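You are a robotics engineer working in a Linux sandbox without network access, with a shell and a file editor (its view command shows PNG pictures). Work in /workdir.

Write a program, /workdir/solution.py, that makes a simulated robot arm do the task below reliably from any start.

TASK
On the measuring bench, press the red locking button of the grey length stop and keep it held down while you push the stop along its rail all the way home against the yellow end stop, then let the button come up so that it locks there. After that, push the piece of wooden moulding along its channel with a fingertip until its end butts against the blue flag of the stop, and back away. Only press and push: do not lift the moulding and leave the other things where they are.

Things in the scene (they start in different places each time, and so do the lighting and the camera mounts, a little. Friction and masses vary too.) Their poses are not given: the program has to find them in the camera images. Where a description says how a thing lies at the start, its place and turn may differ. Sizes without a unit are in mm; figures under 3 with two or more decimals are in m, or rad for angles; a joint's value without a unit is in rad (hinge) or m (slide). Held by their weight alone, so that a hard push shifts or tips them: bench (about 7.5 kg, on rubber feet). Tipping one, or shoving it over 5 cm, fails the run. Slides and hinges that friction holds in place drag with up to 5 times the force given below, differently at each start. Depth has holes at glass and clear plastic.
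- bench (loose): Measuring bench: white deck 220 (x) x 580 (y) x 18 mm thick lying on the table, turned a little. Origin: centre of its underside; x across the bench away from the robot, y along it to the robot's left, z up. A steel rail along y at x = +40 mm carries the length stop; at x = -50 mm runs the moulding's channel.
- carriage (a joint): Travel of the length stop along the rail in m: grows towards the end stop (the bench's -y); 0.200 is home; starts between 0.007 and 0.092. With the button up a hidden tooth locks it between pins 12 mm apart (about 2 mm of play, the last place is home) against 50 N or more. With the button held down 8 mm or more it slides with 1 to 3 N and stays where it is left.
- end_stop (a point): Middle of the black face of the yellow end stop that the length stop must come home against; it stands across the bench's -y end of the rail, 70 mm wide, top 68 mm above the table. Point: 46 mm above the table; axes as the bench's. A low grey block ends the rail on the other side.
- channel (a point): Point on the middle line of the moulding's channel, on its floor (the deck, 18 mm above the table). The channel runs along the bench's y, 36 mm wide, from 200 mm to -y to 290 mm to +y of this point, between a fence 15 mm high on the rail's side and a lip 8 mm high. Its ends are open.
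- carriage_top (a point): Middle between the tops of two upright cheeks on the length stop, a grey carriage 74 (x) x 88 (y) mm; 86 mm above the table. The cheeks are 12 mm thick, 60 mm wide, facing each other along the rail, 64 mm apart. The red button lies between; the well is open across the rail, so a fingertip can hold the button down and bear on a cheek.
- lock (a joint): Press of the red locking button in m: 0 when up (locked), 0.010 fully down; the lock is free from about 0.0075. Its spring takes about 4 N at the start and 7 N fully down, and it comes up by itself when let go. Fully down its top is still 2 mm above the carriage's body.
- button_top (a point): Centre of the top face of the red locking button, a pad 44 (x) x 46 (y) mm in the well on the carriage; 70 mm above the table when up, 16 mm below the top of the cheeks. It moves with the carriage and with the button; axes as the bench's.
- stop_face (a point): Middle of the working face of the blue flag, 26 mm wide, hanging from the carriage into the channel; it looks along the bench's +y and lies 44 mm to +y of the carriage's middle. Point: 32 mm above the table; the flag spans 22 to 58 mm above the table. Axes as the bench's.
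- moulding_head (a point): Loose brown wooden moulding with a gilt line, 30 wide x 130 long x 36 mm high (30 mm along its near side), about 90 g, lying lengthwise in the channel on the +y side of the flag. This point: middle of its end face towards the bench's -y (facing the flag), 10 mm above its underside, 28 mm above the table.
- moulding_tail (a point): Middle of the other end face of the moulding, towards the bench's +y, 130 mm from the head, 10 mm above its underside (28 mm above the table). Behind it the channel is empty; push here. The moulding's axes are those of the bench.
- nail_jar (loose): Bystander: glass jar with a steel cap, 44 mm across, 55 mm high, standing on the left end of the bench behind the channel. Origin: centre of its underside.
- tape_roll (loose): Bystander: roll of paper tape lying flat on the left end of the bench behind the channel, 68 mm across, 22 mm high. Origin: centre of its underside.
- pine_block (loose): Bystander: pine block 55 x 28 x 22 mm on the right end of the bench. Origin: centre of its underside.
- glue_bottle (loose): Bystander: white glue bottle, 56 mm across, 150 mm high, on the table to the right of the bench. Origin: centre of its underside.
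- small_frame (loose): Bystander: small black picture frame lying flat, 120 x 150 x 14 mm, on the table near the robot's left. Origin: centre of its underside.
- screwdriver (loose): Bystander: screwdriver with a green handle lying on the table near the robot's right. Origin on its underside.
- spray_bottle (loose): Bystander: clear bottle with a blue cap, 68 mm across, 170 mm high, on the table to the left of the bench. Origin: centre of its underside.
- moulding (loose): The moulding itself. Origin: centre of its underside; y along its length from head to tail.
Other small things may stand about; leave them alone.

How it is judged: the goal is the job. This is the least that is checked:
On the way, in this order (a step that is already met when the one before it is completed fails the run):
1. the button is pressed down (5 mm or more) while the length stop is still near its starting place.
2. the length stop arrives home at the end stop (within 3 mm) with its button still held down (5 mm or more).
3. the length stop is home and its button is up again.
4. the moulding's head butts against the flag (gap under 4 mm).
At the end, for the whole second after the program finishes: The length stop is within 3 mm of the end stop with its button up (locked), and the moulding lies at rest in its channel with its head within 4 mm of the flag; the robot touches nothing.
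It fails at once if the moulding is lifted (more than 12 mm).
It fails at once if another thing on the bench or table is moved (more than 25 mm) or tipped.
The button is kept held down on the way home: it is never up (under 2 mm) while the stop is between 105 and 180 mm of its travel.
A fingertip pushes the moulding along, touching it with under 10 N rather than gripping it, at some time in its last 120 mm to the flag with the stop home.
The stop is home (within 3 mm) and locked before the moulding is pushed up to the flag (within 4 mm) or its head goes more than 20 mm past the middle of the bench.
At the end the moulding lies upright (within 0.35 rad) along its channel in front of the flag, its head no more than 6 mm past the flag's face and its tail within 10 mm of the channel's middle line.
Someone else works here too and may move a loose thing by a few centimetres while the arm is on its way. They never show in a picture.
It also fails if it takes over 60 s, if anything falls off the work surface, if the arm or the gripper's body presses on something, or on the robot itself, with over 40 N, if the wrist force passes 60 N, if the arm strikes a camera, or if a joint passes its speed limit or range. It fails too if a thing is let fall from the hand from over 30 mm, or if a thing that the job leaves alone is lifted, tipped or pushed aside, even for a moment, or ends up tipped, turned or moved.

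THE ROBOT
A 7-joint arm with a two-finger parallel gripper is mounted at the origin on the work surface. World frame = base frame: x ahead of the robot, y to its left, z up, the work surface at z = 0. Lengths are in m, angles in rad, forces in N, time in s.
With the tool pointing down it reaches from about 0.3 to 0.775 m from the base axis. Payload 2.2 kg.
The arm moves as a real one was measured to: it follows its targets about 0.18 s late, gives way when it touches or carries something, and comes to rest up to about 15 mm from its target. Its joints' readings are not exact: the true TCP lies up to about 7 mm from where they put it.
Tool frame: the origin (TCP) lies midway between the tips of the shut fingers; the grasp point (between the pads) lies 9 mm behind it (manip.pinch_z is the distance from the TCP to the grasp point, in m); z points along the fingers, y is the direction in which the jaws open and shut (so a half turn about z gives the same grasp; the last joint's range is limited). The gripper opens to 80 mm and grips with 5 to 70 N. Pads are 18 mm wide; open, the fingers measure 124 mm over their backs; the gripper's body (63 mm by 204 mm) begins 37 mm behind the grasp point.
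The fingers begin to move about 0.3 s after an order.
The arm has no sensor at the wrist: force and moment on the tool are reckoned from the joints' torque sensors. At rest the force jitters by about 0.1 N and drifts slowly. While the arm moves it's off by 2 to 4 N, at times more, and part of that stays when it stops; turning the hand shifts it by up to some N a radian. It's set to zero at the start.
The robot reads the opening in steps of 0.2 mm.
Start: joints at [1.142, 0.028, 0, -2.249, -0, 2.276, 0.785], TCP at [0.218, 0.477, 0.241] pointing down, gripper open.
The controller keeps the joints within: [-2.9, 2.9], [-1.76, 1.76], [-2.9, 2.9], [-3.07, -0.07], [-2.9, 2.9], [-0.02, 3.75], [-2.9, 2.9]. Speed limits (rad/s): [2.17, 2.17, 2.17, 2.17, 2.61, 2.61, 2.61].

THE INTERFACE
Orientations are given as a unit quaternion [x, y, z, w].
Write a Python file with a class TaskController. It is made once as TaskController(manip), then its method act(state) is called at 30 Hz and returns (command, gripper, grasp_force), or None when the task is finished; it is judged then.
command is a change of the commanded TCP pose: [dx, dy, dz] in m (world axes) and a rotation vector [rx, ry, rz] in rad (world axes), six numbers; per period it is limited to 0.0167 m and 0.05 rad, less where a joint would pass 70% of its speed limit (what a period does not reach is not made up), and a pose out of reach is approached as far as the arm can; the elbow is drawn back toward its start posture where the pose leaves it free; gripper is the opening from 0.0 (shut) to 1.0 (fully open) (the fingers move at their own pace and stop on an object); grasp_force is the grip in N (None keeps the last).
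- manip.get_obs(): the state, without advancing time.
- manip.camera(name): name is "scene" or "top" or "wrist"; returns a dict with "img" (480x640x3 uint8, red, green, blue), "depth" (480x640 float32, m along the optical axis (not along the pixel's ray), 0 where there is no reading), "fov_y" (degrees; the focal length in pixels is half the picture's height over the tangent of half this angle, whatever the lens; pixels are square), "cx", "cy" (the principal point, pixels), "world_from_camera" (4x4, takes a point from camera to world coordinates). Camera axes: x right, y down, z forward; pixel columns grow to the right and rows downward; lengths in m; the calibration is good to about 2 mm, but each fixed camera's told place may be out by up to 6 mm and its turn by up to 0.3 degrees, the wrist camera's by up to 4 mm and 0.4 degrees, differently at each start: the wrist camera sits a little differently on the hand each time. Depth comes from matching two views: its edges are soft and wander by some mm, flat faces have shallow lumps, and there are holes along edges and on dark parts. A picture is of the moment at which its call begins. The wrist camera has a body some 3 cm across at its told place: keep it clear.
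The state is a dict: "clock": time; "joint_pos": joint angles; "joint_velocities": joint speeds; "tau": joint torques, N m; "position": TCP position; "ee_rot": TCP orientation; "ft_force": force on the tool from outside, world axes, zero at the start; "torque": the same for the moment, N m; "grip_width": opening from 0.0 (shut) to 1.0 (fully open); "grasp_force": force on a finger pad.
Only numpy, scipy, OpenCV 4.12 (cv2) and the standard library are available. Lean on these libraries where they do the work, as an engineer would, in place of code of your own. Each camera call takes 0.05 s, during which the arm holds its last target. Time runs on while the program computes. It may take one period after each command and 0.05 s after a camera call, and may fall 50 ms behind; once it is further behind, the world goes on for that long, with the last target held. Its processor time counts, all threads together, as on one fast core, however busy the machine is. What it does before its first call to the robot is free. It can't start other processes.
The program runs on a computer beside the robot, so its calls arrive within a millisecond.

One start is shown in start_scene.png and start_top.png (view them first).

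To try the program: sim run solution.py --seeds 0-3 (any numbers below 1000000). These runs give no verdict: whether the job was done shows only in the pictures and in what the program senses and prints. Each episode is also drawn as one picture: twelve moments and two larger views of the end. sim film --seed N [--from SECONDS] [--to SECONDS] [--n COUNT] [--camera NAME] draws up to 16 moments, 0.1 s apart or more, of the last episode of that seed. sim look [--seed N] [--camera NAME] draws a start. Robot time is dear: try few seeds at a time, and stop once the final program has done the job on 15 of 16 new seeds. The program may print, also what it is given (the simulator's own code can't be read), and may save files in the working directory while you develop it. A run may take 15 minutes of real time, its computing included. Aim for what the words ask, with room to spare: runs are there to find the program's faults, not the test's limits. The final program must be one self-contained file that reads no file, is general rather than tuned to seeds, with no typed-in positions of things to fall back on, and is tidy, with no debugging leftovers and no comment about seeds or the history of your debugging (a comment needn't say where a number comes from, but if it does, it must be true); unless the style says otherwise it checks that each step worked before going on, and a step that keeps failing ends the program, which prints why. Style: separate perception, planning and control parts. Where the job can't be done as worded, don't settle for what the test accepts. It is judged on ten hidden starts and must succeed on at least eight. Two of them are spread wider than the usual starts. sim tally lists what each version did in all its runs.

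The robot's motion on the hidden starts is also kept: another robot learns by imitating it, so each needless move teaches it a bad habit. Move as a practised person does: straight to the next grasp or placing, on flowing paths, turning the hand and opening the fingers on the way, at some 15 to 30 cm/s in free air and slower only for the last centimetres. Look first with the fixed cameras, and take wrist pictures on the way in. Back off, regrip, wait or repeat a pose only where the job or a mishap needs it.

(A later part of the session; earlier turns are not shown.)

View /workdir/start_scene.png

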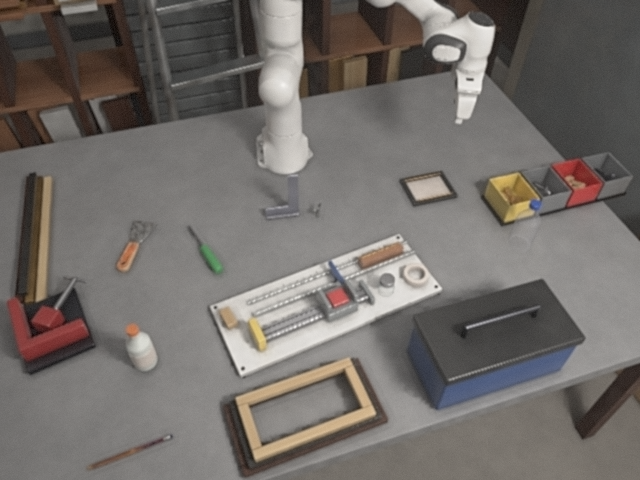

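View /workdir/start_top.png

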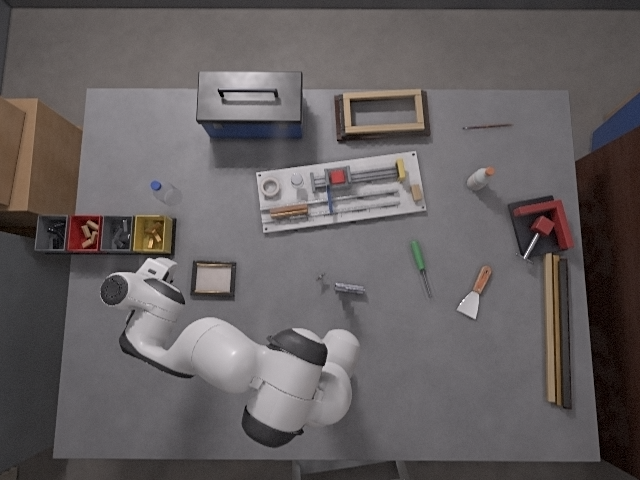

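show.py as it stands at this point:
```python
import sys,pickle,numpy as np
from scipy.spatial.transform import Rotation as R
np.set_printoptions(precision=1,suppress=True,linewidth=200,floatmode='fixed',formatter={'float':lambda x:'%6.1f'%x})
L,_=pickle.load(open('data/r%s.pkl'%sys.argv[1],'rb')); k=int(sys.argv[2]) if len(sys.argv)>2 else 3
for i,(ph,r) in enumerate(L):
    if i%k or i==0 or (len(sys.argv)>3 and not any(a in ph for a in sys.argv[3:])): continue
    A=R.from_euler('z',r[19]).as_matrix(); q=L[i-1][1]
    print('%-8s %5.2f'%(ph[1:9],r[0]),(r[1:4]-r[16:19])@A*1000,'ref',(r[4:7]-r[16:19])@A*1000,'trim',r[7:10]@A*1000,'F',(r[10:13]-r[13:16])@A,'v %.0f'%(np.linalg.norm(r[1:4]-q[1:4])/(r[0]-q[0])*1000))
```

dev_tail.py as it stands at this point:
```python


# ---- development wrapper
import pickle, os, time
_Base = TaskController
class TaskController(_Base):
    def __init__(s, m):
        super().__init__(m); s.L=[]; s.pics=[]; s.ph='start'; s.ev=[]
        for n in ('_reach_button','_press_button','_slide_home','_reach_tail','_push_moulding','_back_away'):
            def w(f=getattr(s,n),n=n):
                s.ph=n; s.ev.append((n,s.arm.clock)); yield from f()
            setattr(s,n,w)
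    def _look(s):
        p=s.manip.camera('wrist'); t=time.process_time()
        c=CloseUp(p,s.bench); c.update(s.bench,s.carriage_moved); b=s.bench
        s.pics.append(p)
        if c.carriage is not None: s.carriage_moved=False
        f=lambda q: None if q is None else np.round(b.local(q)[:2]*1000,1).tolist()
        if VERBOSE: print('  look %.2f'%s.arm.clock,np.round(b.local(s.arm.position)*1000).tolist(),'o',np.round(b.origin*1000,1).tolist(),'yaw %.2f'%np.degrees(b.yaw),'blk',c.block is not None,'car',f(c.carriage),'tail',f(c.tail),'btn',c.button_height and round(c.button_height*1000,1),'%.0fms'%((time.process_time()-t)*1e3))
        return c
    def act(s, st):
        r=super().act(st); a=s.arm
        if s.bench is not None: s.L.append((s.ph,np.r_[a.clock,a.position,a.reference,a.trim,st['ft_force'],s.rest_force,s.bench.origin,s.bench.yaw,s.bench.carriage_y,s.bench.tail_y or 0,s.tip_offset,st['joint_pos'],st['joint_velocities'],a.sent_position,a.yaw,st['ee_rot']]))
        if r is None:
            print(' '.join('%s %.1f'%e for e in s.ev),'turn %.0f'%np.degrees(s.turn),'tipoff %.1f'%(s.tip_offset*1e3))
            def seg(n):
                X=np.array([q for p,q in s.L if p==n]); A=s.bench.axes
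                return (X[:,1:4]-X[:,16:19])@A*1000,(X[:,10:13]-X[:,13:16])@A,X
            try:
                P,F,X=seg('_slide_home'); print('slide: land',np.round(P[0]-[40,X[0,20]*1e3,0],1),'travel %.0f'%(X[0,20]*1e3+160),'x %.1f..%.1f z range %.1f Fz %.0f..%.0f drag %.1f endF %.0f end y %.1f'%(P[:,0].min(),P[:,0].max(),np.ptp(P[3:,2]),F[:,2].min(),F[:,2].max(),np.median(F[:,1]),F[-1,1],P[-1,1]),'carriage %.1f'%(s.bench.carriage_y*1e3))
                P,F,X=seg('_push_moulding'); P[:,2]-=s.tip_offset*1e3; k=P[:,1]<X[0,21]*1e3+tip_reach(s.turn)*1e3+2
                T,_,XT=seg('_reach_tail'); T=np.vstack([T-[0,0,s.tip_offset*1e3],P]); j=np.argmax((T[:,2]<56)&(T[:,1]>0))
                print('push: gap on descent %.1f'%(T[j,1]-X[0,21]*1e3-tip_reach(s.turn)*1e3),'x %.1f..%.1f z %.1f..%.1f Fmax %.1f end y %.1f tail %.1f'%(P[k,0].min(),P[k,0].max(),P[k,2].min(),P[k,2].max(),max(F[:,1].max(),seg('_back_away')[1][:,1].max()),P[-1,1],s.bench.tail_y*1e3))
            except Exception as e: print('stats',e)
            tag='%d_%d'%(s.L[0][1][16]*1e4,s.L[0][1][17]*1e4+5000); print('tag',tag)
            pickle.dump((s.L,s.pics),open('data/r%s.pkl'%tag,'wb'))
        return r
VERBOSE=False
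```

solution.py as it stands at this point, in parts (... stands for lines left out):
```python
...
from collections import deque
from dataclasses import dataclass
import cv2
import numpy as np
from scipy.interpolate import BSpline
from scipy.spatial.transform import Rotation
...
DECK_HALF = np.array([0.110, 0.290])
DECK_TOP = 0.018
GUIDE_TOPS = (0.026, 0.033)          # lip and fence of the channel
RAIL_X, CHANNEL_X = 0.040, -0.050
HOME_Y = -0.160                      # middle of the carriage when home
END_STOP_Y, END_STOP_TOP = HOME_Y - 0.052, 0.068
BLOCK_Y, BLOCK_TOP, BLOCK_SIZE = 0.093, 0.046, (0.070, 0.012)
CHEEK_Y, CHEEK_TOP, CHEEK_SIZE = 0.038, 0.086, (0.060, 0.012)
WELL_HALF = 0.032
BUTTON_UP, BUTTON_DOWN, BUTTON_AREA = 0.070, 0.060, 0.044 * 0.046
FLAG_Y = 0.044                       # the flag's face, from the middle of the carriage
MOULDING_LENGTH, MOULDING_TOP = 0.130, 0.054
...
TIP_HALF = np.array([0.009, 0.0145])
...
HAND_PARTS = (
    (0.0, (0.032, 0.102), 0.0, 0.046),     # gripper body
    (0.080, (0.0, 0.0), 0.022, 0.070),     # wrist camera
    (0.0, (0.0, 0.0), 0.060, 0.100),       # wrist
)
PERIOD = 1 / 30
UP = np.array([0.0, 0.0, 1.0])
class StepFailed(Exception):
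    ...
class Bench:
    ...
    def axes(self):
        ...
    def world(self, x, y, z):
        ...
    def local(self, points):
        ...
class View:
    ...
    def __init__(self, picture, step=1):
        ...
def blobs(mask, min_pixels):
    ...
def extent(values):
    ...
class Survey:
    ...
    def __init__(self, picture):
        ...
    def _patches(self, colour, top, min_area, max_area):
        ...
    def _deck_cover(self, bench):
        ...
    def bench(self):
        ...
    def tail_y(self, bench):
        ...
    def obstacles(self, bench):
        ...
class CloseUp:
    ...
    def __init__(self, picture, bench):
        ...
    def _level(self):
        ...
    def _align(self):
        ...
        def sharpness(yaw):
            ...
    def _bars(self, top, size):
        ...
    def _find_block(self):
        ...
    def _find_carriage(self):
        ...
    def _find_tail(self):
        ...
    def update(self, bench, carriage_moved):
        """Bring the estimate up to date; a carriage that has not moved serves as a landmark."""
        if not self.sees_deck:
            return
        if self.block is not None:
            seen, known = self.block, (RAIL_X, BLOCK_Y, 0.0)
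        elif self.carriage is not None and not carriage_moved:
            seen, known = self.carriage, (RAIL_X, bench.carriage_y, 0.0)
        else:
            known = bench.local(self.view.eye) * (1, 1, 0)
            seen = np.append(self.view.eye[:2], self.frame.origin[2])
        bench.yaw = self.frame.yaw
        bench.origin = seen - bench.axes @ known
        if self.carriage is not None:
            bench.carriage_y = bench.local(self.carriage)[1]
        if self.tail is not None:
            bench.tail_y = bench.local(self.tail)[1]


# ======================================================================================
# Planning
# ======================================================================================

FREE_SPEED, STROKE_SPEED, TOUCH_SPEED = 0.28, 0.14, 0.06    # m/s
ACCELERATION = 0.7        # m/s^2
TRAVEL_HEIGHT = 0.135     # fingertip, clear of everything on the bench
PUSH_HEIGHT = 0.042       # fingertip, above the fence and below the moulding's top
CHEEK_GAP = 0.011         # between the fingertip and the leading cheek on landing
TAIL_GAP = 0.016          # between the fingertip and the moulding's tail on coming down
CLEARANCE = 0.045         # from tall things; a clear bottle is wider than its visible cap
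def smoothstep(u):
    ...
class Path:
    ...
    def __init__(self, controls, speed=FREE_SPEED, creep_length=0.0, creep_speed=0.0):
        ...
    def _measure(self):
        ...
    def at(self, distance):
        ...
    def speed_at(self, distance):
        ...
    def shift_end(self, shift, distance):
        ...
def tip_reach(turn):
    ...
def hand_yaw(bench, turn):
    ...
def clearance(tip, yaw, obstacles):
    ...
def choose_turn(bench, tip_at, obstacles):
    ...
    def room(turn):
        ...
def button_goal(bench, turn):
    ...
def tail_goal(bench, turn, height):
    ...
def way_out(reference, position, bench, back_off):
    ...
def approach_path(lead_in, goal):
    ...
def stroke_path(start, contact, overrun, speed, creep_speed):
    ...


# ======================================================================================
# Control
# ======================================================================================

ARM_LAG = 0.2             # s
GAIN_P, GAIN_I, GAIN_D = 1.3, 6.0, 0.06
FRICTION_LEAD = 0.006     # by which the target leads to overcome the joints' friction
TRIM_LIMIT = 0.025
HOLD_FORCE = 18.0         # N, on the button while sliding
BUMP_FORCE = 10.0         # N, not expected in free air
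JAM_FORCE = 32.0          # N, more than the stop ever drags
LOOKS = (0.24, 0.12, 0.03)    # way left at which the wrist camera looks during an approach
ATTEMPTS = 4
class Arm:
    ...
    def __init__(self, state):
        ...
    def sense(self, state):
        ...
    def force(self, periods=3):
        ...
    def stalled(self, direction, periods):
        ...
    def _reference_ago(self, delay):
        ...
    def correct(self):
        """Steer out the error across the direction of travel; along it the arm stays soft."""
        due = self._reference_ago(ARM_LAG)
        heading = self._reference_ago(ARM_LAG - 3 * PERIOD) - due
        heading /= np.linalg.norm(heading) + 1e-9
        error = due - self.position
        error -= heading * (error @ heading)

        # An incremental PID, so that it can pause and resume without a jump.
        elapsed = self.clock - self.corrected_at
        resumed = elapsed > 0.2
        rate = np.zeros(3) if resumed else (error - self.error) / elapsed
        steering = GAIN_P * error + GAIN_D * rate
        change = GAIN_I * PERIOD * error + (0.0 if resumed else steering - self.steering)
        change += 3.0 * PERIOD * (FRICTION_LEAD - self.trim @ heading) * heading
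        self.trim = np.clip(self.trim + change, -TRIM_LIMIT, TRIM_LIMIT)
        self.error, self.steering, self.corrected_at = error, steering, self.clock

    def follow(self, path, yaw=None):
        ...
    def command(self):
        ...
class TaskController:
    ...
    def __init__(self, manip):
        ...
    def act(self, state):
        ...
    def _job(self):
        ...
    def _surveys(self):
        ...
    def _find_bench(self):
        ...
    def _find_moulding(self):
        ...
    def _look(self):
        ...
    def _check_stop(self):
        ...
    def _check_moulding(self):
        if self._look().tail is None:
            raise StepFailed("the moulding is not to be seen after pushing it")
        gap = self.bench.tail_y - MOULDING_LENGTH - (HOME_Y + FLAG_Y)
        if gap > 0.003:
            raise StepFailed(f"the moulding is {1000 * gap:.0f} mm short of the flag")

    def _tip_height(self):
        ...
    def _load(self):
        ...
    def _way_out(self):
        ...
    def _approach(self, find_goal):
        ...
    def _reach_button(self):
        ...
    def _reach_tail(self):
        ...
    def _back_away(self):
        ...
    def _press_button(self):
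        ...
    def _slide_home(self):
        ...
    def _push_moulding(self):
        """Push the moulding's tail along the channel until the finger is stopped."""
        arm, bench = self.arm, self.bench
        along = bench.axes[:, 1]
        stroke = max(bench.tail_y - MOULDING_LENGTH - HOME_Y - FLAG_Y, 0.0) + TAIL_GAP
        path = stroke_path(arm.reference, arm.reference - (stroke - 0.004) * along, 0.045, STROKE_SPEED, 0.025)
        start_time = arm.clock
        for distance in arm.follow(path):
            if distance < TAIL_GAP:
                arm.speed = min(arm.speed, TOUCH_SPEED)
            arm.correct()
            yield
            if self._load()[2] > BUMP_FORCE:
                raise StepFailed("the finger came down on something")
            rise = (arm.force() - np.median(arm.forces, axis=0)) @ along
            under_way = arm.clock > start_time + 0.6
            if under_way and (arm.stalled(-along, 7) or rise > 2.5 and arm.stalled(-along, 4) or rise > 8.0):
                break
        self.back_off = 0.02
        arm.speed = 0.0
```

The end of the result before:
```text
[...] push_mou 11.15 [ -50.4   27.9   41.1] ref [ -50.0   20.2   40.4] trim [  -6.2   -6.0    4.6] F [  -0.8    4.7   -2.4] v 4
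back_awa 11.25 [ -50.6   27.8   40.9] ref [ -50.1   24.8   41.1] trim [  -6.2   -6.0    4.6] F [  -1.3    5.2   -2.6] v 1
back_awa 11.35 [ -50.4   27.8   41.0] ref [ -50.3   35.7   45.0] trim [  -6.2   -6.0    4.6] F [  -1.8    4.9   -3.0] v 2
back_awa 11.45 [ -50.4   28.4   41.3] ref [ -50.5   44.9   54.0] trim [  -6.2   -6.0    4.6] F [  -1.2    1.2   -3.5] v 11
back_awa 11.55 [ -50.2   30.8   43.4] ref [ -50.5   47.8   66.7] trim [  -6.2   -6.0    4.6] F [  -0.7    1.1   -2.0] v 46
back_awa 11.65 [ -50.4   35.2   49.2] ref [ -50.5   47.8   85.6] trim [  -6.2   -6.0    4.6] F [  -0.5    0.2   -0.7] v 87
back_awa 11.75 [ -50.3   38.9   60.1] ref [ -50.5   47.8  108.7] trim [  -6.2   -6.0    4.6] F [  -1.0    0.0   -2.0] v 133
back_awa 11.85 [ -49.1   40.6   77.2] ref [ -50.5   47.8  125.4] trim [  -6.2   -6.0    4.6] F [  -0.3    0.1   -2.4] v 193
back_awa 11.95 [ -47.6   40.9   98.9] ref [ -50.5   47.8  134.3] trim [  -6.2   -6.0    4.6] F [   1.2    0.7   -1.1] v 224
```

```bash
cd /workdir; cat > tune.py <<'E'
import glob,pickle,numpy as np
from scipy.optimize import least_squares
np.set_printoptions(precision=3,suppress=True,linewidth=200)
segs=[]
for f in glob.glob('data/r*.pkl'):
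    L,_=pickle.load(open(f,'rb'))
    for n in('_reach_button','_push_moulding'):
        X=np.array([r for p,r in L if p==n])[1:-12]; segs.append(X)
dt=0.005
def sim(p,t,u,x0,v0):
    d,m,b,f,g=p; T=np.arange(t[0],t[-1],dt); U=np.interp(T-d,t,u); x=x0;v=v0;o=[]
    for uu in U:
        F=uu-x-b*v+g
        if abs(v)<1e-4 and abs(F)<f: v=0
        else:
            vn=v+dt*(F-f*np.sign(v if abs(v)>=1e-4 else F))/m; v=0 if vn*v<0 else vn
        x+=v*dt;o.append(x)
    return np.interp(t,T,o)
# closed-loop poles of the linear model for candidate gains
def step(pl,kp,ki,kd):
    d,m,b=pl; x=v=I=0;ep=0;u=[0]*400;o=[];uc=0
    for i in range(720):
        if i%8==0:
            e=-x; I+=ki*e/30; uc=kp*e+I+kd*(e-ep)*30; ep=e
        u.append(uc); h=1/240; v+=h*(u[-1-int(d/h)]+1-x-b*v)/m; x+=h*v;o.append(x)
    o=np.array(o); return o.max(),o.min(),np.abs(np.diff(o)).sum()/2/o.max(),np.abs(o).sum()/240
for ax in range(3):
    def res(p): return np.concatenate([np.diff(sim(p,X[:,0],X[:,37+ax],X[0,1+ax],(X[1,1+ax]-X[0,1+ax])*30)-X[:,1+ax])[8:] for X in segs])*1e3
    r=least_squares(res,[0.06,0.012,0.14,0.004,0],x_scale=[.01,.003,.02,.002,.01],diff_step=0.02,bounds=([0,.002,.02,0,-.01],[.2,.1,.5,.02,.01])); print(ax,r.x,np.std(r.fun))
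for pl in((.09,.008,.11),(.07,.012,.13),(.10,.012,.15)):
  print(pl)
  for g in((0,3.5,0),(1.3,6,.06),(.8,4.5,.06),(.6,4,.06),(.6,4,.1),(.8,4.5,.1),(.5,3.5,.04),(.4,3.5,.07)): print('  ',g,np.array(step(pl,*g)))
E
python3 tune.py
```

```text
0 [0.06  0.012 0.117 0.006 0.004] 0.5288321774051327
1 [0.071 0.012 0.149 0.002 0.009] 0.3138363014430382
2 [ 0.117  0.008  0.145  0.002 -0.01 ] 0.3271846182528389
(0.09, 0.008, 0.11)
   (0, 3.5, 0) [ 0.994 -0.278  1.391  0.484]
   (1.3, 6, 0.06) [ 0.755 -0.396  7.071  0.779]
   (0.8, 4.5, 0.06) [ 0.78  -0.04   1.459  0.239]
   (0.6, 4, 0.06) [ 0.792 -0.006  1.096  0.252]
   (0.6, 4, 0.1) [ 0.751 -0.058  1.626  0.284]
   (0.8, 4.5, 0.1) [ 0.742 -0.098  2.33   0.303]
   (0.5, 3.5, 0.04) [0.829 0.    1.003 0.286]
   (0.4, 3.5, 0.07) [ 0.794 -0.017  1.021  0.299]
(0.07, 0.012, 0.13)
   (0, 3.5, 0) [ 0.952 -0.325  1.534  0.536]
   (1.3, 6, 0.06) [ 0.64  -0.131  2.05   0.247]
   (0.8, 4.5, 0.06) [0.681 0.    1.059 0.222]
   (0.6, 4, 0.06) [0.703 0.    0.999 0.25 ]
   (0.6, 4, 0.1) [ 0.647 -0.009  1.013  0.259]
   (0.8, 4.5, 0.1) [ 0.632 -0.002  1.005  0.224]
   (0.5, 3.5, 0.04) [0.752 0.    0.999 0.286]
   (0.4, 3.5, 0.07) [ 0.712 -0.013  1.018  0.298]
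(0.1, 0.012, 0.15)
   (0, 3.5, 0) [ 0.931 -0.383  1.669  0.646]
   (1.3, 6, 0.06) [ 0.694 -0.272  3.064  0.417]
   (0.8, 4.5, 0.06) [ 0.723 -0.026  1.159  0.232]
   (0.6, 4, 0.06) [ 0.738 -0.011  1.014  0.257]
   (0.6, 4, 0.1) [ 0.696 -0.025  1.042  0.276]
   (0.8, 4.5, 0.1) [ 0.686 -0.028  1.136  0.237]
   (0.5, 3.5, 0.04) [ 0.774 -0.001  1.002  0.286]
   (0.4, 3.5, 0.07) [ 0.743 -0.04   1.055  0.326]
```

```bash
cd /workdir; python3 - <<'E'
s=open('solution.py').read()
def rep(a,b):
    global s
    assert s.count(a)==1,(a,s.count(a)); s=s.replace(a,b)
rep("1.3, 6.0, 0.06","0.7, 4.2, 0.06")
rep('''        path = stroke_path(arm.reference, arm.reference - (stroke - 0.004) * along, 0.045, STROKE_SPEED, 0.025)
        start_time = arm.clock
        for distance in arm.follow(path):
            if distance < TAIL_GAP:
                arm.speed = min(arm.speed, TOUCH_SPEED)
''','''        near_flag = arm.reference - (stroke - 0.008) * along
        start_time = arm.clock
        # The push reverses the flight here, and with it the friction that the trim makes up for.
        reversal = deque([-1.6 * arm.trim / 8] * 8)
        for distance in arm.follow(stroke_path(arm.reference, near_flag, 0.05, STROKE_SPEED, BUTT_SPEED)):
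            if distance < TAIL_GAP:
                arm.speed = min(arm.speed, TOUCH_SPEED)
            if reversal:
                arm.trim += reversal.pop()
''')
rep("FREE_SPEED, STROKE_SPEED, TOUCH_SPEED = 0.28, 0.14, 0.06    # m/s","FREE_SPEED, STROKE_SPEED, TOUCH_SPEED, BUTT_SPEED = 0.27, 0.15, 0.06, 0.025    # m/s")
open('solution.py','w').write(s)
E
cat solution.py dev_tail.py > dev.py; sim run dev.py --seeds 6-9 | tee o.txt; for t in $(grep tag o.txt | awk '{print $2}' | head -2); do python3 show.py $t 3 push; done
```

```text
seed 6: ran (13.8 s)
  peaks (forces smoothed over 0.04 s; joint_speed as a share of its limit): {'wrist_N': 24.17, 'joint_speed': 0.36}
  printed:
    Done: the stop is locked at home and the moulding lies against its flag.
    _reach_button 0.0 _press_button 3.9 _slide_home 4.5 _reach_tail 5.9 _push_moulding 9.2 _back_away 11.7 turn 0 tipoff -2.0
    slide: land [  1.4 -12.4  58. ] travel 110 x 40.1..41.4 z range 0.3 Fz 13..21 drag 4.1 endF 12 end y -174.8 carriage -161.3
    push: gap on descent 12.7 x -55.0..-47.9 z 40.5..45.7 Fmax 6.3 end y 18.9 tail 13.4
    tag 5466_3565
seed 7: ran (13.73 s)
  peaks (forces smoothed over 0.04 s; joint_speed as a share of its limit): {'wrist_N': 25.42, 'joint_speed': 0.28}
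  printed:
    Done: the stop is locked at home and the moulding lies against its flag.
    _reach_button 0.0 _press_button 3.1 _slide_home 3.7 _reach_tail 5.6 _push_moulding 8.9 _back_away 11.6 turn 0 tipoff -1.4
    slide: land [ 1.6 -5.8 58.6] travel 159 x 40.2..41.9 z range 0.2 Fz 15..23 drag 4.1 endF 13 end y -168.7 carriage -161.4
    push: gap on descent 13.0 x -51.7..-46.1 z 40.0..42.9 Fmax 4.0 end y 19.5 tail 13.2
    tag 6012_6095
seed 8: ran (13.27 s)
  peaks (forces smoothed over 0.04 s; joint_speed as a share of its limit): {'wrist_N': 26.67, 'joint_speed': 0.39}
  printed:
    Done: the stop is locked at home and the moulding lies against its flag.
    _reach_button 0.0 _press_button 2.9 _slide_home 3.6 _reach_tail 5.4 _push_moulding 8.8 _back_away 11.1 turn 0 tipoff -1.2
    slide: land [  1.3 -12.5  58.8] travel 157 x 39.9..41.5 z range 0.3 Fz 11..23 drag 5.1 endF 13 end y -174.9 carriage -161.4
    push: gap on descent 13.3 x -50.9..-46.9 z 39.8..42.5 Fmax 4.9 end y 20.0 tail 13.4
    tag 5489_6217
seed 9: ran (13.77 s)
  peaks (forces smoothed over 0.04 s; joint_speed as a share of its limit): {'wrist_N': 23.85, 'joint_speed': 0.36}
  printed:
    Done: the stop is locked at home and the moulding lies against its flag.
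    _reach_button 0.0 _press_button 3.4 _slide_home 4.0 _reach_tail 5.9 _push_moulding 9.3 _back_away 11.6 turn 0 tipoff -1.3
    slide: land [  1.4 -12.1  58.7] travel 180 x 39.9..41.4 z range 0.2 Fz 13..24 drag 3.7 endF 12 end y -175.2 carriage -161.8
    push: gap on descent 12.9 x -53.5..-49.0 z 40.5..42.3 Fmax 3.5 end y 19.7 tail 13.0
    tag 6202_4927
seed 6 drawn, picture: /workdir/pics/film_21_6.png
seed 7 drawn, picture: /workdir/pics/film_21_7.png
seed 8 drawn, picture: /workdir/pics/film_21_8.png
seed 9 drawn, picture: /workdir/pics/film_21_9.png
4 run
push_mou  9.25 [ -52.6  272.7   44.2] ref [ -50.0  264.7   40.0] trim [   2.9   -0.2   -2.8] F [   0.6   -0.8    1.5] v 65
push_mou  9.35 [ -52.1  272.1   39.5] ref [ -50.0  256.4   40.0] trim [   0.7   -0.5    0.6] F [  -0.1   -0.3   -0.6] v 44
push_mou  9.45 [ -50.8  266.7   38.4] ref [ -50.0  243.5   40.0] trim [  -3.1   -3.8    3.7] F [   0.5   -0.7   -0.4] v 67
push_mou  9.55 [ -48.6  258.8   38.4] ref [ -50.0  228.5   40.0] trim [  -5.1   -4.4    4.2] F [   1.9    2.8    2.4] v 91
push_mou  9.65 [ -47.1  247.1   38.6] ref [ -50.0  213.5   40.0] trim [  -6.5   -4.8    4.8] F [   1.6    2.7   -0.3] v 132
push_mou  9.75 [ -47.0  231.5   38.6] ref [ -50.0  198.5   40.0] trim [  -7.2   -5.1    5.3] F [   1.6    0.7    0.1] v 164
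push_mou  9.85 [ -47.5  214.4   38.7] ref [ -50.0  183.5   40.0] trim [  -7.6   -5.4    5.6] F [  -0.1    2.0   -1.2] v 173
push_mou  9.95 [ -48.2  197.4   39.2] ref [ -50.0  168.5   40.0] trim [  -7.9   -5.5    5.5] F [   1.0    1.6   -0.4] v 168
push_mou 10.05 [ -48.9  181.2   39.8] ref [ -50.0  153.5   40.0] trim [  -8.0   -5.7    5.3] F [  -0.1    4.2    1.8] v 159
push_mou 10.15 [ -49.5  165.7   40.1] ref [ -50.0  138.5   40.0] trim [  -8.0   -5.8    5.3] F [  -0.1    1.0    1.1] v 154
push_mou 10.25 [ -50.0  150.5   40.1] ref [ -50.0  123.5   40.0] trim [  -7.8   -5.8    5.3] F [   1.2    0.8   -1.0] v 153
push_mou 10.35 [ -50.2  135.2   40.1] ref [ -50.0  108.5   40.0] trim [  -7.7   -5.9    5.2] F [  -1.2    1.1    0.9] v 153
push_mou 10.45 [ -50.3  119.8   40.1] ref [ -50.0   93.5   40.0] trim [  -7.6   -5.9    5.1] F [  -0.3    2.4   -0.6] v 154
push_mou 10.55 [ -50.4  104.5   40.1] ref [ -50.0   78.5   40.0] trim [  -7.3   -5.9    5.0] F [  -0.1    1.7    0.6] v 153
push_mou 10.65 [ -50.9   89.2   40.2] ref [ -50.0   63.5   40.0] trim [  -6.3   -6.0    4.9] F [  -0.4    0.6    0.6] v 152
push_mou 10.75 [ -51.9   74.2   40.2] ref [ -50.0   48.5   40.0] trim [  -4.8   -6.0    4.9] F [  -1.6    0.6    0.1] v 151
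push_mou 10.85 [ -53.3   59.3   40.2] ref [ -50.0   35.3   40.0] trim [  -2.4   -6.0    4.8] F [   0.8    1.1    1.1] v 149
push_mou 10.95 [ -54.6   44.8   40.4] ref [ -50.0   29.9   40.0] trim [   0.1   -6.0    4.2] F [  -2.0    1.2   -1.3] v 142
push_mou 11.05 [ -54.7   32.4   41.4] ref [ -50.0   27.4   40.0] trim [   1.2   -6.0    2.6] F [  -0.1   -0.1   -0.6] v 112
push_mou 11.15 [ -53.8   25.0   42.6] ref [ -50.0   24.9   40.0] trim [   2.0   -6.0    0.8] F [   0.8    1.6   -0.7] v 58
push_mou 11.25 [ -53.0   22.2   43.4] ref [ -50.0   22.4   40.0] trim [   3.0   -6.0   -0.7] F [   1.7    1.1    0.9] v 20
push_mou 11.35 [ -52.5   21.3   43.6] ref [ -50.0   19.9   40.0] trim [   3.9   -6.0   -2.1] F [   0.9    0.7    1.1] v 8
push_mou 11.45 [ -51.9   20.4   43.4] ref [ -50.0   17.4   40.0] trim [   4.1   -6.0   -3.2] F [   0.5    1.7    1.5] v 14
push_mou 11.55 [ -51.0   19.1   42.9] ref [ -50.0   14.9   40.0] trim [   4.1   -6.0   -4.2] F [  -0.6    6.4    4.1] v 13
push_mou  8.95 [ -47.4  275.9   46.7] ref [ -50.0  275.1   40.6] trim [   5.4    4.8   -4.8] F [  -0.1    0.1    1.2] v 72
push_mou  9.05 [ -48.5  277.6   40.9] ref [ -50.0  266.7   40.6] trim [   1.8    0.0   -2.2] F [  -0.9    1.3   -0.6] v 55
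push_mou  9.15 [ -47.9  276.7   37.9] ref [ -50.0  257.6   40.6] trim [  -4.9   -3.0    3.0] F [  -2.4    1.9    0.5] v 35
push_mou  9.25 [ -45.8  271.0   37.6] ref [ -50.0  243.3   40.6] trim [  -9.1   -5.9    6.5] F [  -1.3    1.2   -0.5] v 69
push_mou  9.35 [ -46.5  261.9   38.6] ref [ -50.0  228.3   40.6] trim [  -8.6   -6.0    6.1] F [  -1.1    0.9   -0.3] v 107
push_mou  9.45 [ -47.7  249.4   40.4] ref [ -50.0  213.3   40.6] trim [  -9.0   -6.0    5.0] F [  -2.2    1.2    2.9] v 137
push_mou  9.55 [ -48.0  234.2   41.4] ref [ -50.0  198.3   40.6] trim [ -10.3   -6.0    4.7] F [  -0.7    3.6   -0.5] v 159
push_mou  9.65 [ -47.8  217.8   41.2] ref [ -50.0  183.3   40.6] trim [ -11.3   -6.0    5.1] F [  -1.2   -0.1    2.5] v 166
push_mou  9.75 [ -48.1  201.4   40.8] ref [ -50.0  168.3   40.6] trim [ -11.7   -6.0    5.3] F [  -0.8    1.5    1.9] v 163
push_mou  9.85 [ -48.8  185.5   40.6] ref [ -50.0  153.3   40.6] trim [ -11.7   -6.0    5.1] F [   0.4   -1.2    1.5] v 158
push_mou  9.95 [ -49.5  169.9   40.6] ref [ -50.0  138.3   40.6] trim [ -11.5   -6.0    5.2] F [   0.2    1.4    1.6] v 156
push_mou 10.05 [ -50.0  154.4   40.5] ref [ -50.0  123.3   40.6] trim [ -11.4   -6.0    5.2] F [  -0.2    1.1    1.5] v 155
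push_mou 10.15 [ -50.2  138.9   40.5] ref [ -50.0  108.3   40.6] trim [ -11.3   -6.0    5.3] F [  -0.6    0.8   -1.8] v 155
push_mou 10.25 [ -50.3  123.5   40.4] ref [ -50.0   93.3   40.6] trim [ -11.2   -6.0    5.4] F [  -1.1    0.8    0.3] v 155
push_mou 10.35 [ -50.4  108.0   40.4] ref [ -50.0   78.3   40.6] trim [ -10.9   -6.0    5.4] F [   0.3    0.8   -1.0] v 154
push_mou 10.45 [ -50.4   92.6   40.4] ref [ -50.0   63.3   40.6] trim [ -10.7   -6.0    5.5] F [  -1.1    4.0    0.1] v 154
push_mou 10.55 [ -50.5   77.3   40.4] ref [ -50.0   48.3   40.6] trim [ -10.6   -6.0    5.6] F [  -0.8    0.8   -0.9] v 154
push_mou 10.65 [ -50.5   62.0   40.4] ref [ -50.0   35.1   40.6] trim [ -10.4   -6.0    5.6] F [  -0.8    0.4    0.9] v 153
push_mou 10.75 [ -50.5   46.9   40.5] ref [ -50.0   29.7   40.6] trim [ -10.2   -6.0    5.5] F [  -1.8   -0.6    0.3] v 149
push_mou 10.85 [ -50.5   33.8   40.7] ref [ -50.0   27.2   40.6] trim [  -9.9   -6.0    5.2] F [   0.4   -0.4    0.2] v 117
push_mou 10.95 [ -50.9   25.9   41.1] ref [ -50.0   24.7   40.6] trim [  -9.0   -6.0    4.7] F [   0.1    1.3    0.4] v 60
push_mou 11.05 [ -51.5   22.8   41.4] ref [ -50.0   22.2   40.6] trim [  -8.1   -6.0    4.3] F [   0.1    1.8   -0.7] v 21
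push_mou 11.15 [ -51.7   21.8   41.5] ref [ -50.0   19.7   40.6] trim [  -7.5   -6.0    4.1] F [   0.4    1.3    0.3] v 7
push_mou 11.25 [ -51.6   20.9   41.3] ref [ -50.0   17.2   40.6] trim [  -7.1   -6.0    3.9] F [   0.2    1.1    0.2] v 12
push_mou 11.35 [ -51.1   19.4   41.3] ref [ -50.0   14.7   40.6] trim [  -7.2   -6.0    3.5] F [   2.1    3.2   -0.1] v 12
push_mou 11.45 [ -50.9   19.5   41.3] ref [ -50.0   12.2   40.6] trim [  -6.5   -6.0    3.4] F [   2.4    1.7   -0.6] v 2
```

```bash
cd /workdir; python3 - <<'E'
s=open('solution.py').read()
def rep(a,b):
    global s
    assert s.count(a)==1,(a,s.count(a)); s=s.replace(a,b)
rep("0.06, 0.025    # m/s","0.06, 0.03    # m/s")
rep('''            under_way = arm.clock > start_time + 0.6
            if under_way and (arm.stalled(-along, 7) or rise > 2.5 and arm.stalled(-along, 4) or rise > 8.0):
                break
''','''            held_back = arm.clock > start_time + 0.6 and (arm.position - arm.reference) @ along > 0.004
            if held_back and (rise > 8.0 or arm.stalled(-along, 4 if rise > 2.5 else 7)):
                break
''')
rep("if gap > 0.003:","if gap > 0.0025:")
rep('''        bench.origin = seen - bench.axes @ known
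''','''        bench.origin = seen - bench.axes @ known
        if self.block is None and self.tail is not None:
            # A moulding outside its channel means that the bench has been shifted.
            astray = bench.local(self.tail)[0] - CHANNEL_X
            if abs(astray) > 0.008:
                bench.origin = bench.world(astray, 0.0, 0.0)
''')
open('solution.py','w').write(s)
d=open('dev_tail.py').read()
d=d.replace("    def act(s, st):","""    def _find_bench(s):
        super()._find_bench(); s.first=(s.bench.origin.copy(),s.bench.yaw,Survey(s.manip.camera('top')).tail_y(s.bench) if False else None)
    def act(s, st):""")
d=d.replace("            def seg(n):","            print('first survey off by',np.round((s.first[0]-s.bench.origin)[:2]*1e3),'%.1f deg'%np.degrees(s.first[1]-s.bench.yaw),'bench',np.round(s.bench.origin[:2],3),'%.0f deg'%np.degrees(s.bench.yaw),'tails',sorted({int(q[21]*200)*5 for p,q in s.L}))\n            def seg(n):")
open('dev_tail.py','w').write(d)
E
cat > fault_tail.py <<'E'

_Dev=TaskController
class TaskController(_Dev):
    n=0;k=0;j=0;m=0
    def _find_bench(s):
        super()._find_bench(); s.bench.origin+=[0.03,-0.035,0]; s.bench.yaw+=0.1      # as if the bench was moved after the survey
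    def _look(s):
        c=super()._look(); s.n+=1
        if s.n==2: s.bench.origin=s.bench.origin+[-0.02,0.025,0]                       # as if moved just before the last look
        if s.ph=='_reach_tail' and s.stop_locked and s.m<2 and c.tail is not None:
            s.m+=1; s.bench.tail_y-=0.035                                               # moulding moved late
        return c
    def _slide_home(s):
        s.k+=1; g=super()._slide_home()
        for _ in g:
            yield
            if s.k==1 and s.bench.local(s.arm.reference)[1]<-0.172: g.close(); s.arm.speed=0; return   # let go short of home
    def _push_moulding(s):
        s.j+=1
        for _ in super()._push_moulding():
            yield
            if s.j==1 and s.bench.local(s.arm.reference)[1]<0.035: s.back_off=.02; s.arm.speed=0; return   # stop short of the flag
VERBOSE=True
E
cat solution.py dev_tail.py fault_tail.py > devf.py; sim run devf.py --seeds 10-11
```

```bash
cd /workdir; python3 show.py 6012_6095 2 reach_b press | tail -28
```

```text
seed 10: stopped at 2.90 s: the program stopped with an error, or used up its computing time (2.9 s)
  peaks (forces smoothed over 0.04 s; joint_speed as a share of its limit): {'wrist_N': 1.34, 'joint_speed': 0.35}
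  printed:
    /workdir/devf.py:478: RuntimeWarning: invalid value encountered in divide
      rate = np.zeros(3) if resumed else (error - self.error) / elapsed
    Traceback (most recent call last):
    ValueError: expected 6 finite numbers
      look 2.02 [-85.0, 153.0, 171.0] o [512.3, -51.3, 1.0] yaw -7.87 blk True car [39.6, 19.5] tail [-49.7, 233.2] btn 70.0 28ms
      look 2.37 [-31.0, 97.0, 158.0] o [512.5, -52.7, 0.7] yaw -7.72 blk True car [39.3, 18.8] tail [-49.3, 235.5] btn 70.1 28ms
      look 2.85 [19.0, 30.0, 129.0] o [512.0, -53.7, 0.7] yaw -7.72 blk True car [39.8, 19.5] tail [-49.0, 236.0] btn 69.9 24ms
seed 11: stopped at 2.60 s: the program stopped with an error, or used up its computing time (2.6 s)
  peaks (forces smoothed over 0.04 s; joint_speed as a share of its limit): {'wrist_N': 1.37, 'joint_speed': 0.32}
  printed:
    /workdir/devf.py:478: RuntimeWarning: invalid value encountered in divide
      rate = np.zeros(3) if resumed else (error - self.error) / elapsed
    Traceback (most recent call last):
    ValueError: expected 6 finite numbers
      look 1.72 [-110.0, 80.0, 175.0] o [524.8, 96.3, 1.4] yaw -10.79 blk True car [39.8, -27.8] tail [-50.2, 254.7] btn 70.1 28ms
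      look 2.07 [-49.0, 35.0, 161.0] o [525.2, 95.2, 1.1] yaw -10.56 blk True car [39.4, -27.4] tail [-49.8, 254.9] btn 70.2 24ms
      look 2.55 [16.0, -18.0, 131.0] o [525.3, 94.0, 1.1] yaw -10.56 blk True car [39.6, -26.9] tail None btn 70.1 24ms
seed 10 drawn, picture: /workdir/pics/film_23_10.png
seed 11 drawn, picture: /workdir/pics/film_23_11.png
2 run
```

```text
reach_bu  1.77 [-126.4  111.2  168.1] ref [ -92.1   90.3  160.1] trim [   9.4    4.3   -4.9] F [   2.4    0.6   -0.8] v 242
reach_bu  1.83 [-115.2  103.3  164.6] ref [ -77.7   80.0  157.0] trim [  10.0    4.8   -4.1] F [   0.1   -0.2    0.1] v 206
reach_bu  1.90 [-103.9   96.3  161.7] ref [ -63.1   69.8  154.0] trim [   9.6    4.3   -4.2] F [   0.7    0.9   -0.6] v 206
reach_bu  1.97 [ -91.4   88.9  159.5] ref [ -48.6   59.6  151.2] trim [   9.0    3.7   -4.9] F [   1.3   -1.7    0.6] v 225
reach_bu  2.03 [ -77.8   80.4  157.3] ref [ -34.0   49.4  148.4] trim [   8.8    3.6   -5.5] F [   0.8    0.1    1.4] v 249
reach_bu  2.10 [ -63.6   70.5  154.9] ref [ -19.4   39.2  145.7] trim [   9.1    4.1   -5.7] F [  -2.4   -0.1   -0.9] v 267
reach_bu  2.22 [ -40.7   45.4  149.7] ref [  -7.0   23.3  142.9] trim [  10.2    5.5   -5.5] F [   0.2   -1.7   -0.1] v 276
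reach_bu  2.28 [ -28.2   35.3  146.7] ref [   7.7   13.5  139.7] trim [  11.2    6.7   -4.7] F [   0.9   -1.0    0.4] v 234
reach_bu  2.35 [ -16.8   27.1  144.1] ref [  21.1    4.9  135.0] trim [  11.0    6.6   -4.7] F [  -1.8    0.8   -0.0] v 211
reach_bu  2.42 [  -4.7   19.9  142.2] ref [  31.1   -1.4  129.0] trim [  10.3    5.9   -5.9] F [  -1.3   -0.5    1.2] v 213
reach_bu  2.48 [   7.9   12.9  140.2] ref [  37.1   -5.3  122.0] trim [   9.6    5.7   -6.8] F [   1.3    1.3    0.5] v 219
reach_bu  2.55 [  19.8    5.7  136.7] ref [  39.7   -6.8  114.8] trim [   9.3    6.5   -6.8] F [   0.0    1.1   -0.2] v 212
reach_bu  2.62 [  29.5   -0.9  130.9] ref [  40.0   -6.9  106.5] trim [   9.4    7.5   -6.2] F [   1.5    0.9    0.4] v 191
reach_bu  2.73 [  37.9   -6.3  116.8] ref [  39.1   -5.6   96.3] trim [   9.2    8.5   -5.6] F [   2.9   -0.9   -0.1] v 152
reach_bu  2.80 [  39.7   -7.0  108.5] ref [  39.6   -6.4   89.3] trim [   8.2    8.2   -5.8] F [   0.1   -0.4    1.4] v 122
reach_bu  2.87 [  40.3   -5.7  101.0] ref [  39.9   -6.9   85.1] trim [   7.8    6.1   -6.0] F [   1.2   -0.7    1.7] v 114
reach_bu  2.93 [  40.3   -3.9   93.8] ref [  40.0   -7.0   81.1] trim [   8.4    3.5   -5.6] F [   0.3   -0.3   -0.7] v 110
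reach_bu  3.00 [  40.1   -2.8   87.3] ref [  40.0   -7.0   77.1] trim [   8.9    2.2   -5.4] F [  -0.2   -0.5   -0.3] v 96
reach_bu  3.07 [  40.0   -3.1   81.8] ref [  40.0   -7.0   74.0] trim [   8.5    2.6   -5.9] F [  -1.2   -0.8   -1.4] v 79
press_bu  3.13 [  40.4   -4.4   77.3] ref [  40.0   -7.0   70.0] trim [   8.5    2.6   -5.9] F [   0.2    0.3   -0.4] v 67
press_bu  3.20 [  40.8   -5.8   73.7] ref [  40.0   -7.0   66.0] trim [   8.5    2.6   -5.9] F [   1.3    0.3    1.4] v 57
press_bu  3.27 [  41.2   -6.8   70.4] ref [  40.0   -7.0   62.0] trim [   8.5    2.6   -5.9] F [   1.4   -0.4    0.6] v 49
press_bu  3.33 [  41.3   -7.3   67.3] ref [  40.0   -7.0   58.0] trim [   8.5    2.6   -5.9] F [   1.1   -0.9    0.7] v 48
press_bu  3.40 [  41.5   -7.2   64.3] ref [  40.0   -7.0   54.0] trim [   8.5    2.6   -5.9] F [  -1.9   -2.3    6.2] v 42
press_bu  3.47 [  41.4   -7.2   62.7] ref [  40.0   -7.0   50.0] trim [   8.5    2.6   -5.9] F [  -1.3   -2.8    6.6] v 19
press_bu  3.53 [  41.4   -7.2   61.8] ref [  40.0   -7.0   46.0] trim [   8.5    2.6   -5.9] F [  -1.9   -2.8    8.0] v 13
press_bu  3.60 [  41.4   -7.2   60.7] ref [  40.0   -7.0   42.0] trim [   8.5    2.6   -5.9] F [  -4.0   -2.1    8.2] v 19
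press_bu  3.67 [  41.4   -7.2   58.9] ref [  40.0   -7.0   38.0] trim [   8.5    2.6   -5.9] F [  -4.0   -2.0    7.9] v 29
```

```bash
cd /workdir; python3 - <<'E'
s=open('solution.py').read()
def rep(a,b):
    global s
    assert s.count(a)==1,(a,s.count(a)); s=s.replace(a,b)
rep("resumed = elapsed > 0.2","resumed = not 0.0 < elapsed < 0.2")
open('solution.py','w').write(s)
E
cat solution.py dev_tail.py fault_tail.py > devf.py; sim run devf.py --seeds 10-11
```

```text
seed 10: ran (20.13 s)
  peaks (forces smoothed over 0.04 s; joint_speed as a share of its limit): {'wrist_N': 27.28, 'joint_speed': 0.38}
  printed:
      look 2.02 [-85.0, 153.0, 171.0] o [512.3, -51.3, 1.0] yaw -7.87 blk True car [39.6, 19.5] tail [-49.7, 233.2] btn 70.0 28ms
      look 2.37 [-31.0, 97.0, 158.0] o [512.5, -52.7, 0.7] yaw -7.72 blk True car [39.3, 18.8] tail [-49.3, 235.5] btn 70.1 32ms
      look 2.85 [19.0, 30.0, 129.0] o [512.0, -53.7, 0.7] yaw -7.72 blk True car [39.8, 19.5] tail [-49.0, 236.0] btn 69.9 28ms
      look 3.57 [41.0, 8.0, 127.0] o [512.0, -54.1, 0.7] yaw -7.87 blk True car [40.1, 19.9] tail [-49.3, 235.5] btn 69.9 28ms
      look 6.77 [46.0, -148.0, 94.0] o [512.1, -54.0, 0.6] yaw -7.95 blk False car [39.3, -147.0] tail None btn 69.9 24ms
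    Step failed at 6.8 s: the stop is 13 mm short of home.
      look 7.25 [41.0, -157.0, 135.0] o [511.0, -53.3, 0.4] yaw -7.79 blk False car [40.0, -147.0] tail None btn 69.9 20ms
      look 9.78 [40.0, -169.0, 94.0] o [511.1, -53.2, 1.2] yaw -7.87 blk False car [40.3, -160.4] tail None btn 70.0 24ms
      look 10.87 [-7.0, 31.0, 121.0] o [511.8, -52.6, 0.9] yaw -7.87 blk True car None tail [-49.4, 235.8] btn None 28ms
      look 11.25 [-27.0, 116.0, 118.0] o [512.3, -51.9, 1.0] yaw -7.79 blk True car None tail [-49.2, 235.5] btn None 20ms
      look 11.77 [-54.0, 221.0, 99.0] o [512.3, -51.9, 1.3] yaw -7.79 blk False car None tail [-48.1, 235.4] btn None 24ms
      look 12.18 [-48.0, 222.0, 75.0] o [512.3, -51.9, 1.5] yaw -7.79 blk False car None tail [-49.8, 236.1] btn None 24ms
      look 13.00 [-51.0, 254.0, 104.0] o [511.4, -51.9, 1.4] yaw -7.95 blk False car None tail [-49.1, 235.6] btn None 28ms
      look 15.98 [-47.0, 66.0, 117.0] o [511.9, -52.0, 0.8] yaw -7.72 blk True car None tail [-54.1, 24.9] btn None 28ms
    Step failed at 16.0 s: the moulding is 11 mm short of the flag.
      look 16.70 [-53.0, 56.0, 105.0] o [511.9, -51.8, 0.8] yaw -7.64 blk True car None tail [-55.5, 24.2] btn None 28ms
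      look 18.78 [-42.0, 35.0, 111.0] o [511.4, -52.3, 0.7] yaw -7.79 blk True car None tail [-51.3, 13.0] btn None 24ms
    Done: the stop is locked at home and the moulding lies against its flag.
    _reach_button 0.0 _press_button 4.0 _slide_home 4.7 _reach_tail 6.0 _reach_button 6.8 _press_button 7.7 _slide_home 8.4 _reach_tail 9.1 _push_moulding 13.4 _back_away 15.1 _reach_tail 16.0 _push_moulding 17.1 _back_away 17.9 turn 0 tipoff 2.5
    first survey off by [-2.  0.] -0.4 deg bench [ 0.511 -0.052] -8 deg tails [0, 10, 20, 25, 200, 230, 235]
    slide: land [ -0.4 -12.9  62.1] travel 180 x 35.2..39.6 z range 0.5 Fz 12..24 drag 4.4 endF 12 end y -168.5 carriage -160.4
    push: gap on descent 14.0 x -54.2..-45.8 z 40.9..51.5 Fmax 10.3 end y 22.6 tail 13.0
    tag 5397_4129
seed 11: ran (17.2 s)
  peaks (forces smoothed over 0.04 s; joint_speed as a share of its limit): {'wrist_N': 27.85, 'joint_speed': 0.38}
  printed:
      look 1.72 [-110.0, 80.0, 175.0] o [524.8, 96.3, 1.4] yaw -10.79 blk True car [39.8, -27.8] tail [-50.2, 254.7] btn 70.1 32ms
      look 2.07 [-49.0, 35.0, 161.0] o [525.2, 95.2, 1.1] yaw -10.56 blk True car [39.4, -27.4] tail [-49.8, 254.9] btn 70.2 28ms
      look 2.55 [16.0, -18.0, 131.0] o [525.3, 94.0, 1.1] yaw -10.56 blk True car [39.6, -26.9] tail None btn 70.1 28ms
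      look 3.27 [42.0, -38.0, 127.0] o [525.1, 93.7, 1.1] yaw -10.71 blk False car [40.0, -26.9] tail None btn 70.1 28ms
      look 6.20 [46.0, -143.0, 97.0] o [524.9, 93.6, 1.1] yaw -10.56 blk False car [39.7, -143.9] tail None btn 65.2 24ms
    Step failed at 6.2 s: the stop is 16 mm short of home.
      look 6.72 [40.0, -155.0, 132.0] o [524.2, 93.8, 0.8] yaw -10.64 blk False car [40.0, -143.9] tail None btn 65.2 20ms
      look 9.35 [40.0, -180.0, 97.0] o [524.5, 93.9, 0.9] yaw -10.79 blk False car [40.2, -160.4] tail None btn 70.0 24ms
      look 10.53 [-13.0, 52.0, 121.0] o [525.0, 95.6, 1.9] yaw -10.48 blk True car None tail [-49.8, 256.0] btn None 28ms
      look 10.92 [-25.0, 138.0, 112.0] o [525.2, 96.1, 2.5] yaw -10.56 blk True car None tail [-49.7, 253.7] btn None 24ms
      look 11.43 [-50.0, 244.0, 96.0] o [524.8, 96.2, 3.0] yaw -10.64 blk False car None tail [-49.4, 254.3] btn None 28ms
      look 11.85 [-44.0, 249.0, 75.0] o [524.4, 96.2, 3.4] yaw -10.71 blk False car None tail [-45.8, 254.8] btn None 28ms
      look 12.67 [-51.0, 280.0, 102.0] o [523.5, 96.4, 3.3] yaw -10.87 blk False car None tail [-48.7, 254.4] btn None 27ms
      look 15.85 [-54.0, 59.0, 120.0] o [524.4, 96.5, 2.1] yaw -10.56 blk True car None tail [-52.6, 15.8] btn None 32ms
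    Done: the stop is locked at home and the moulding lies against its flag.
    _reach_button 0.0 _press_button 3.7 _slide_home 4.4 _reach_tail 5.4 _reach_button 6.2 _press_button 7.2 _slide_home 7.8 _reach_tail 8.6 _push_moulding 13.1 _back_away 15.0 turn -30 tipoff 1.8
    first survey off by [-8. -2.] -1.1 deg bench [0.524 0.096] -11 deg tails [0, 15, 215, 220, 250, 255]
    slide: land [ -1.2 -12.3  61.7] travel 133 x 34.5..39.1 z range 0.3 Fz 14..24 drag 2.7 endF 12 end y -176.2 carriage -160.4
    push: gap on descent 14.5 x -50.1..-45.6 z 40.5..42.6 Fmax 3.3 end y 51.2 tail 15.8
    tag 5465_5597
seed 10 drawn, picture: /workdir/pics/film_25_10.png
seed 11 drawn, picture: /workdir/pics/film_25_11.png
2 run
```

```bash
cd /workdir; python3 show.py 5397_4129 2 | awk '$2>15.9 && $2<18.2'
```

```text
back_awa 15.95 [ -46.9   66.1  109.8] ref [ -50.3   73.1  135.0] trim [  -9.0   -6.0    2.3] F [   0.3   -0.2    0.8] v 209
reach_ta 16.17 [ -47.0   65.5  140.6] ref [ -50.5   72.0  133.7] trim [  -9.8   -8.8   -5.9] F [  -1.7   -0.8   -0.7] v 128
reach_ta 16.23 [ -47.7   65.3  142.4] ref [ -50.4   69.1  129.1] trim [  -9.5   -1.1   -4.8] F [   0.2   -0.4    0.9] v 20
reach_ta 16.30 [ -49.5   65.2  141.1] ref [ -50.3   64.4  121.9] trim [  -7.5   -0.6   -5.5] F [   0.6    0.1   -0.6] v 44
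reach_ta 16.37 [ -52.0   65.4  138.4] ref [ -50.1   59.2  113.7] trim [  -5.2   -0.1   -6.0] F [   1.5    1.0    1.6] v 60
reach_ta 16.43 [ -53.7   64.8  133.9] ref [ -50.1   55.8  108.3] trim [  -4.1   -0.1   -6.2] F [   0.5    1.3    1.6] v 77
reach_ta 16.50 [ -54.1   63.5  127.7] ref [ -50.0   54.3  102.5] trim [  -3.8   -0.5   -6.1] F [   0.1    1.3    0.3] v 101
reach_ta 16.57 [ -53.9   61.3  120.5] ref [ -50.0   53.5   93.4] trim [  -3.3   -1.1   -5.8] F [   0.8   -0.1    0.9] v 116
reach_ta 16.63 [ -53.6   58.7  112.9] ref [ -50.0   53.2   81.2] trim [  -2.3   -3.3   -5.1] F [   0.3    0.3    0.6] v 121
reach_ta 16.70 [ -53.4   56.2  105.0] ref [ -50.0   53.1   69.6] trim [  -1.5   -2.0   -6.3] F [  -1.2    2.4    0.8] v 124
reach_ta 16.82 [ -53.4   52.9   89.4] ref [ -50.0   51.9   62.1] trim [   0.0    0.2   -6.2] F [   0.8   -1.1    1.2] v 142
reach_ta 16.88 [ -54.1   52.1   80.3] ref [ -50.0   50.5   57.3] trim [   2.0    0.3   -6.1] F [   0.2    0.4   -0.3] v 134
reach_ta 16.95 [ -55.1   52.1   71.9] ref [ -50.0   49.5   53.4] trim [   4.1    0.0   -6.4] F [   0.5   -1.0    0.9] v 125
reach_ta 17.02 [ -55.6   52.1   64.5] ref [ -50.0   49.2   49.4] trim [   5.6   -1.0   -6.1] F [  -0.7    0.2    0.3] v 106
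reach_ta 17.08 [ -55.3   52.1   58.6] ref [ -50.0   49.2   45.4] trim [   5.9   -2.6   -5.6] F [  -1.7   -0.9   -0.1] v 84
push_mou 17.15 [ -54.1   51.6   54.0] ref [ -50.0   46.4   44.5] trim [   4.6   -2.1   -5.0] F [  -0.1    0.0   -0.2] v 68
push_mou 17.22 [ -52.7   50.6   50.3] ref [ -50.0   40.8   44.5] trim [   2.1   -0.2   -3.3] F [  -0.5    1.5   -0.5] v 58
push_mou 17.28 [ -51.9   49.1   47.4] ref [ -50.0   35.3   44.5] trim [   0.4    2.3   -1.9] F [   0.4   -0.4    0.2] v 48
push_mou 17.35 [ -51.9   46.7   45.8] ref [ -50.0   30.6   44.5] trim [  -0.8   -0.1   -1.2] F [   0.0    1.4   -0.2] v 43
push_mou 17.42 [ -51.6   43.7   45.5] ref [ -50.0   28.6   44.5] trim [  -2.1   -0.4    0.2] F [   1.0   -0.0   -0.4] v 48
push_mou 17.48 [ -51.1   39.7   45.6] ref [ -50.0   26.6   44.5] trim [  -2.3   -1.5   -0.2] F [   0.7    0.6   -1.9] v 63
push_mou 17.55 [ -50.6   35.4   45.6] ref [ -50.0   24.6   44.5] trim [  -2.4   -2.3   -0.5] F [  -0.8    0.6   -1.0] v 65
push_mou 17.62 [ -50.1   31.3   45.6] ref [ -50.0   22.6   44.5] trim [  -2.6   -3.0   -0.8] F [   1.3    1.6   -1.3] v 61
push_mou 17.68 [ -49.8   27.7   45.6] ref [ -50.0   20.6   44.5] trim [  -2.8   -3.6   -1.1] F [   0.6    0.7    0.3] v 51
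push_mou 17.75 [ -49.5   24.8   45.6] ref [ -50.0   18.6   44.5] trim [  -3.1   -4.1   -1.4] F [   1.0    0.2   -1.5] v 43
push_mou 17.82 [ -49.3   22.6   45.6] ref [ -50.0   16.6   44.5] trim [  -3.4   -4.4   -1.8] F [   2.0   10.3   -1.2] v 26
push_mou 17.88 [ -49.1   22.8   45.6] ref [ -50.0   14.6   44.5] trim [  -3.5   -4.7   -2.1] F [   1.4    5.6   -1.3] v 2
back_awa 17.95 [ -49.1   22.7   45.6] ref [ -50.0   14.4   44.6] trim [  -3.8   -4.9   -2.3] F [   0.9    5.2   -0.6] v 1
back_awa 18.02 [ -49.1   22.6   45.6] ref [ -49.9   18.2   45.3] trim [  -3.8   -4.9   -2.3] F [   0.4    6.9   -0.6] v 1
back_awa 18.08 [ -49.0   22.6   45.7] ref [ -49.6   25.0   47.1] trim [  -3.8   -4.9   -2.3] F [   0.3    6.7   -0.7] v 1
back_awa 18.15 [ -49.0   22.7   45.7] ref [ -49.4   33.7   51.6] trim [  -3.8   -4.9   -2.3] F [   0.2    4.4   -1.2] v 2
```

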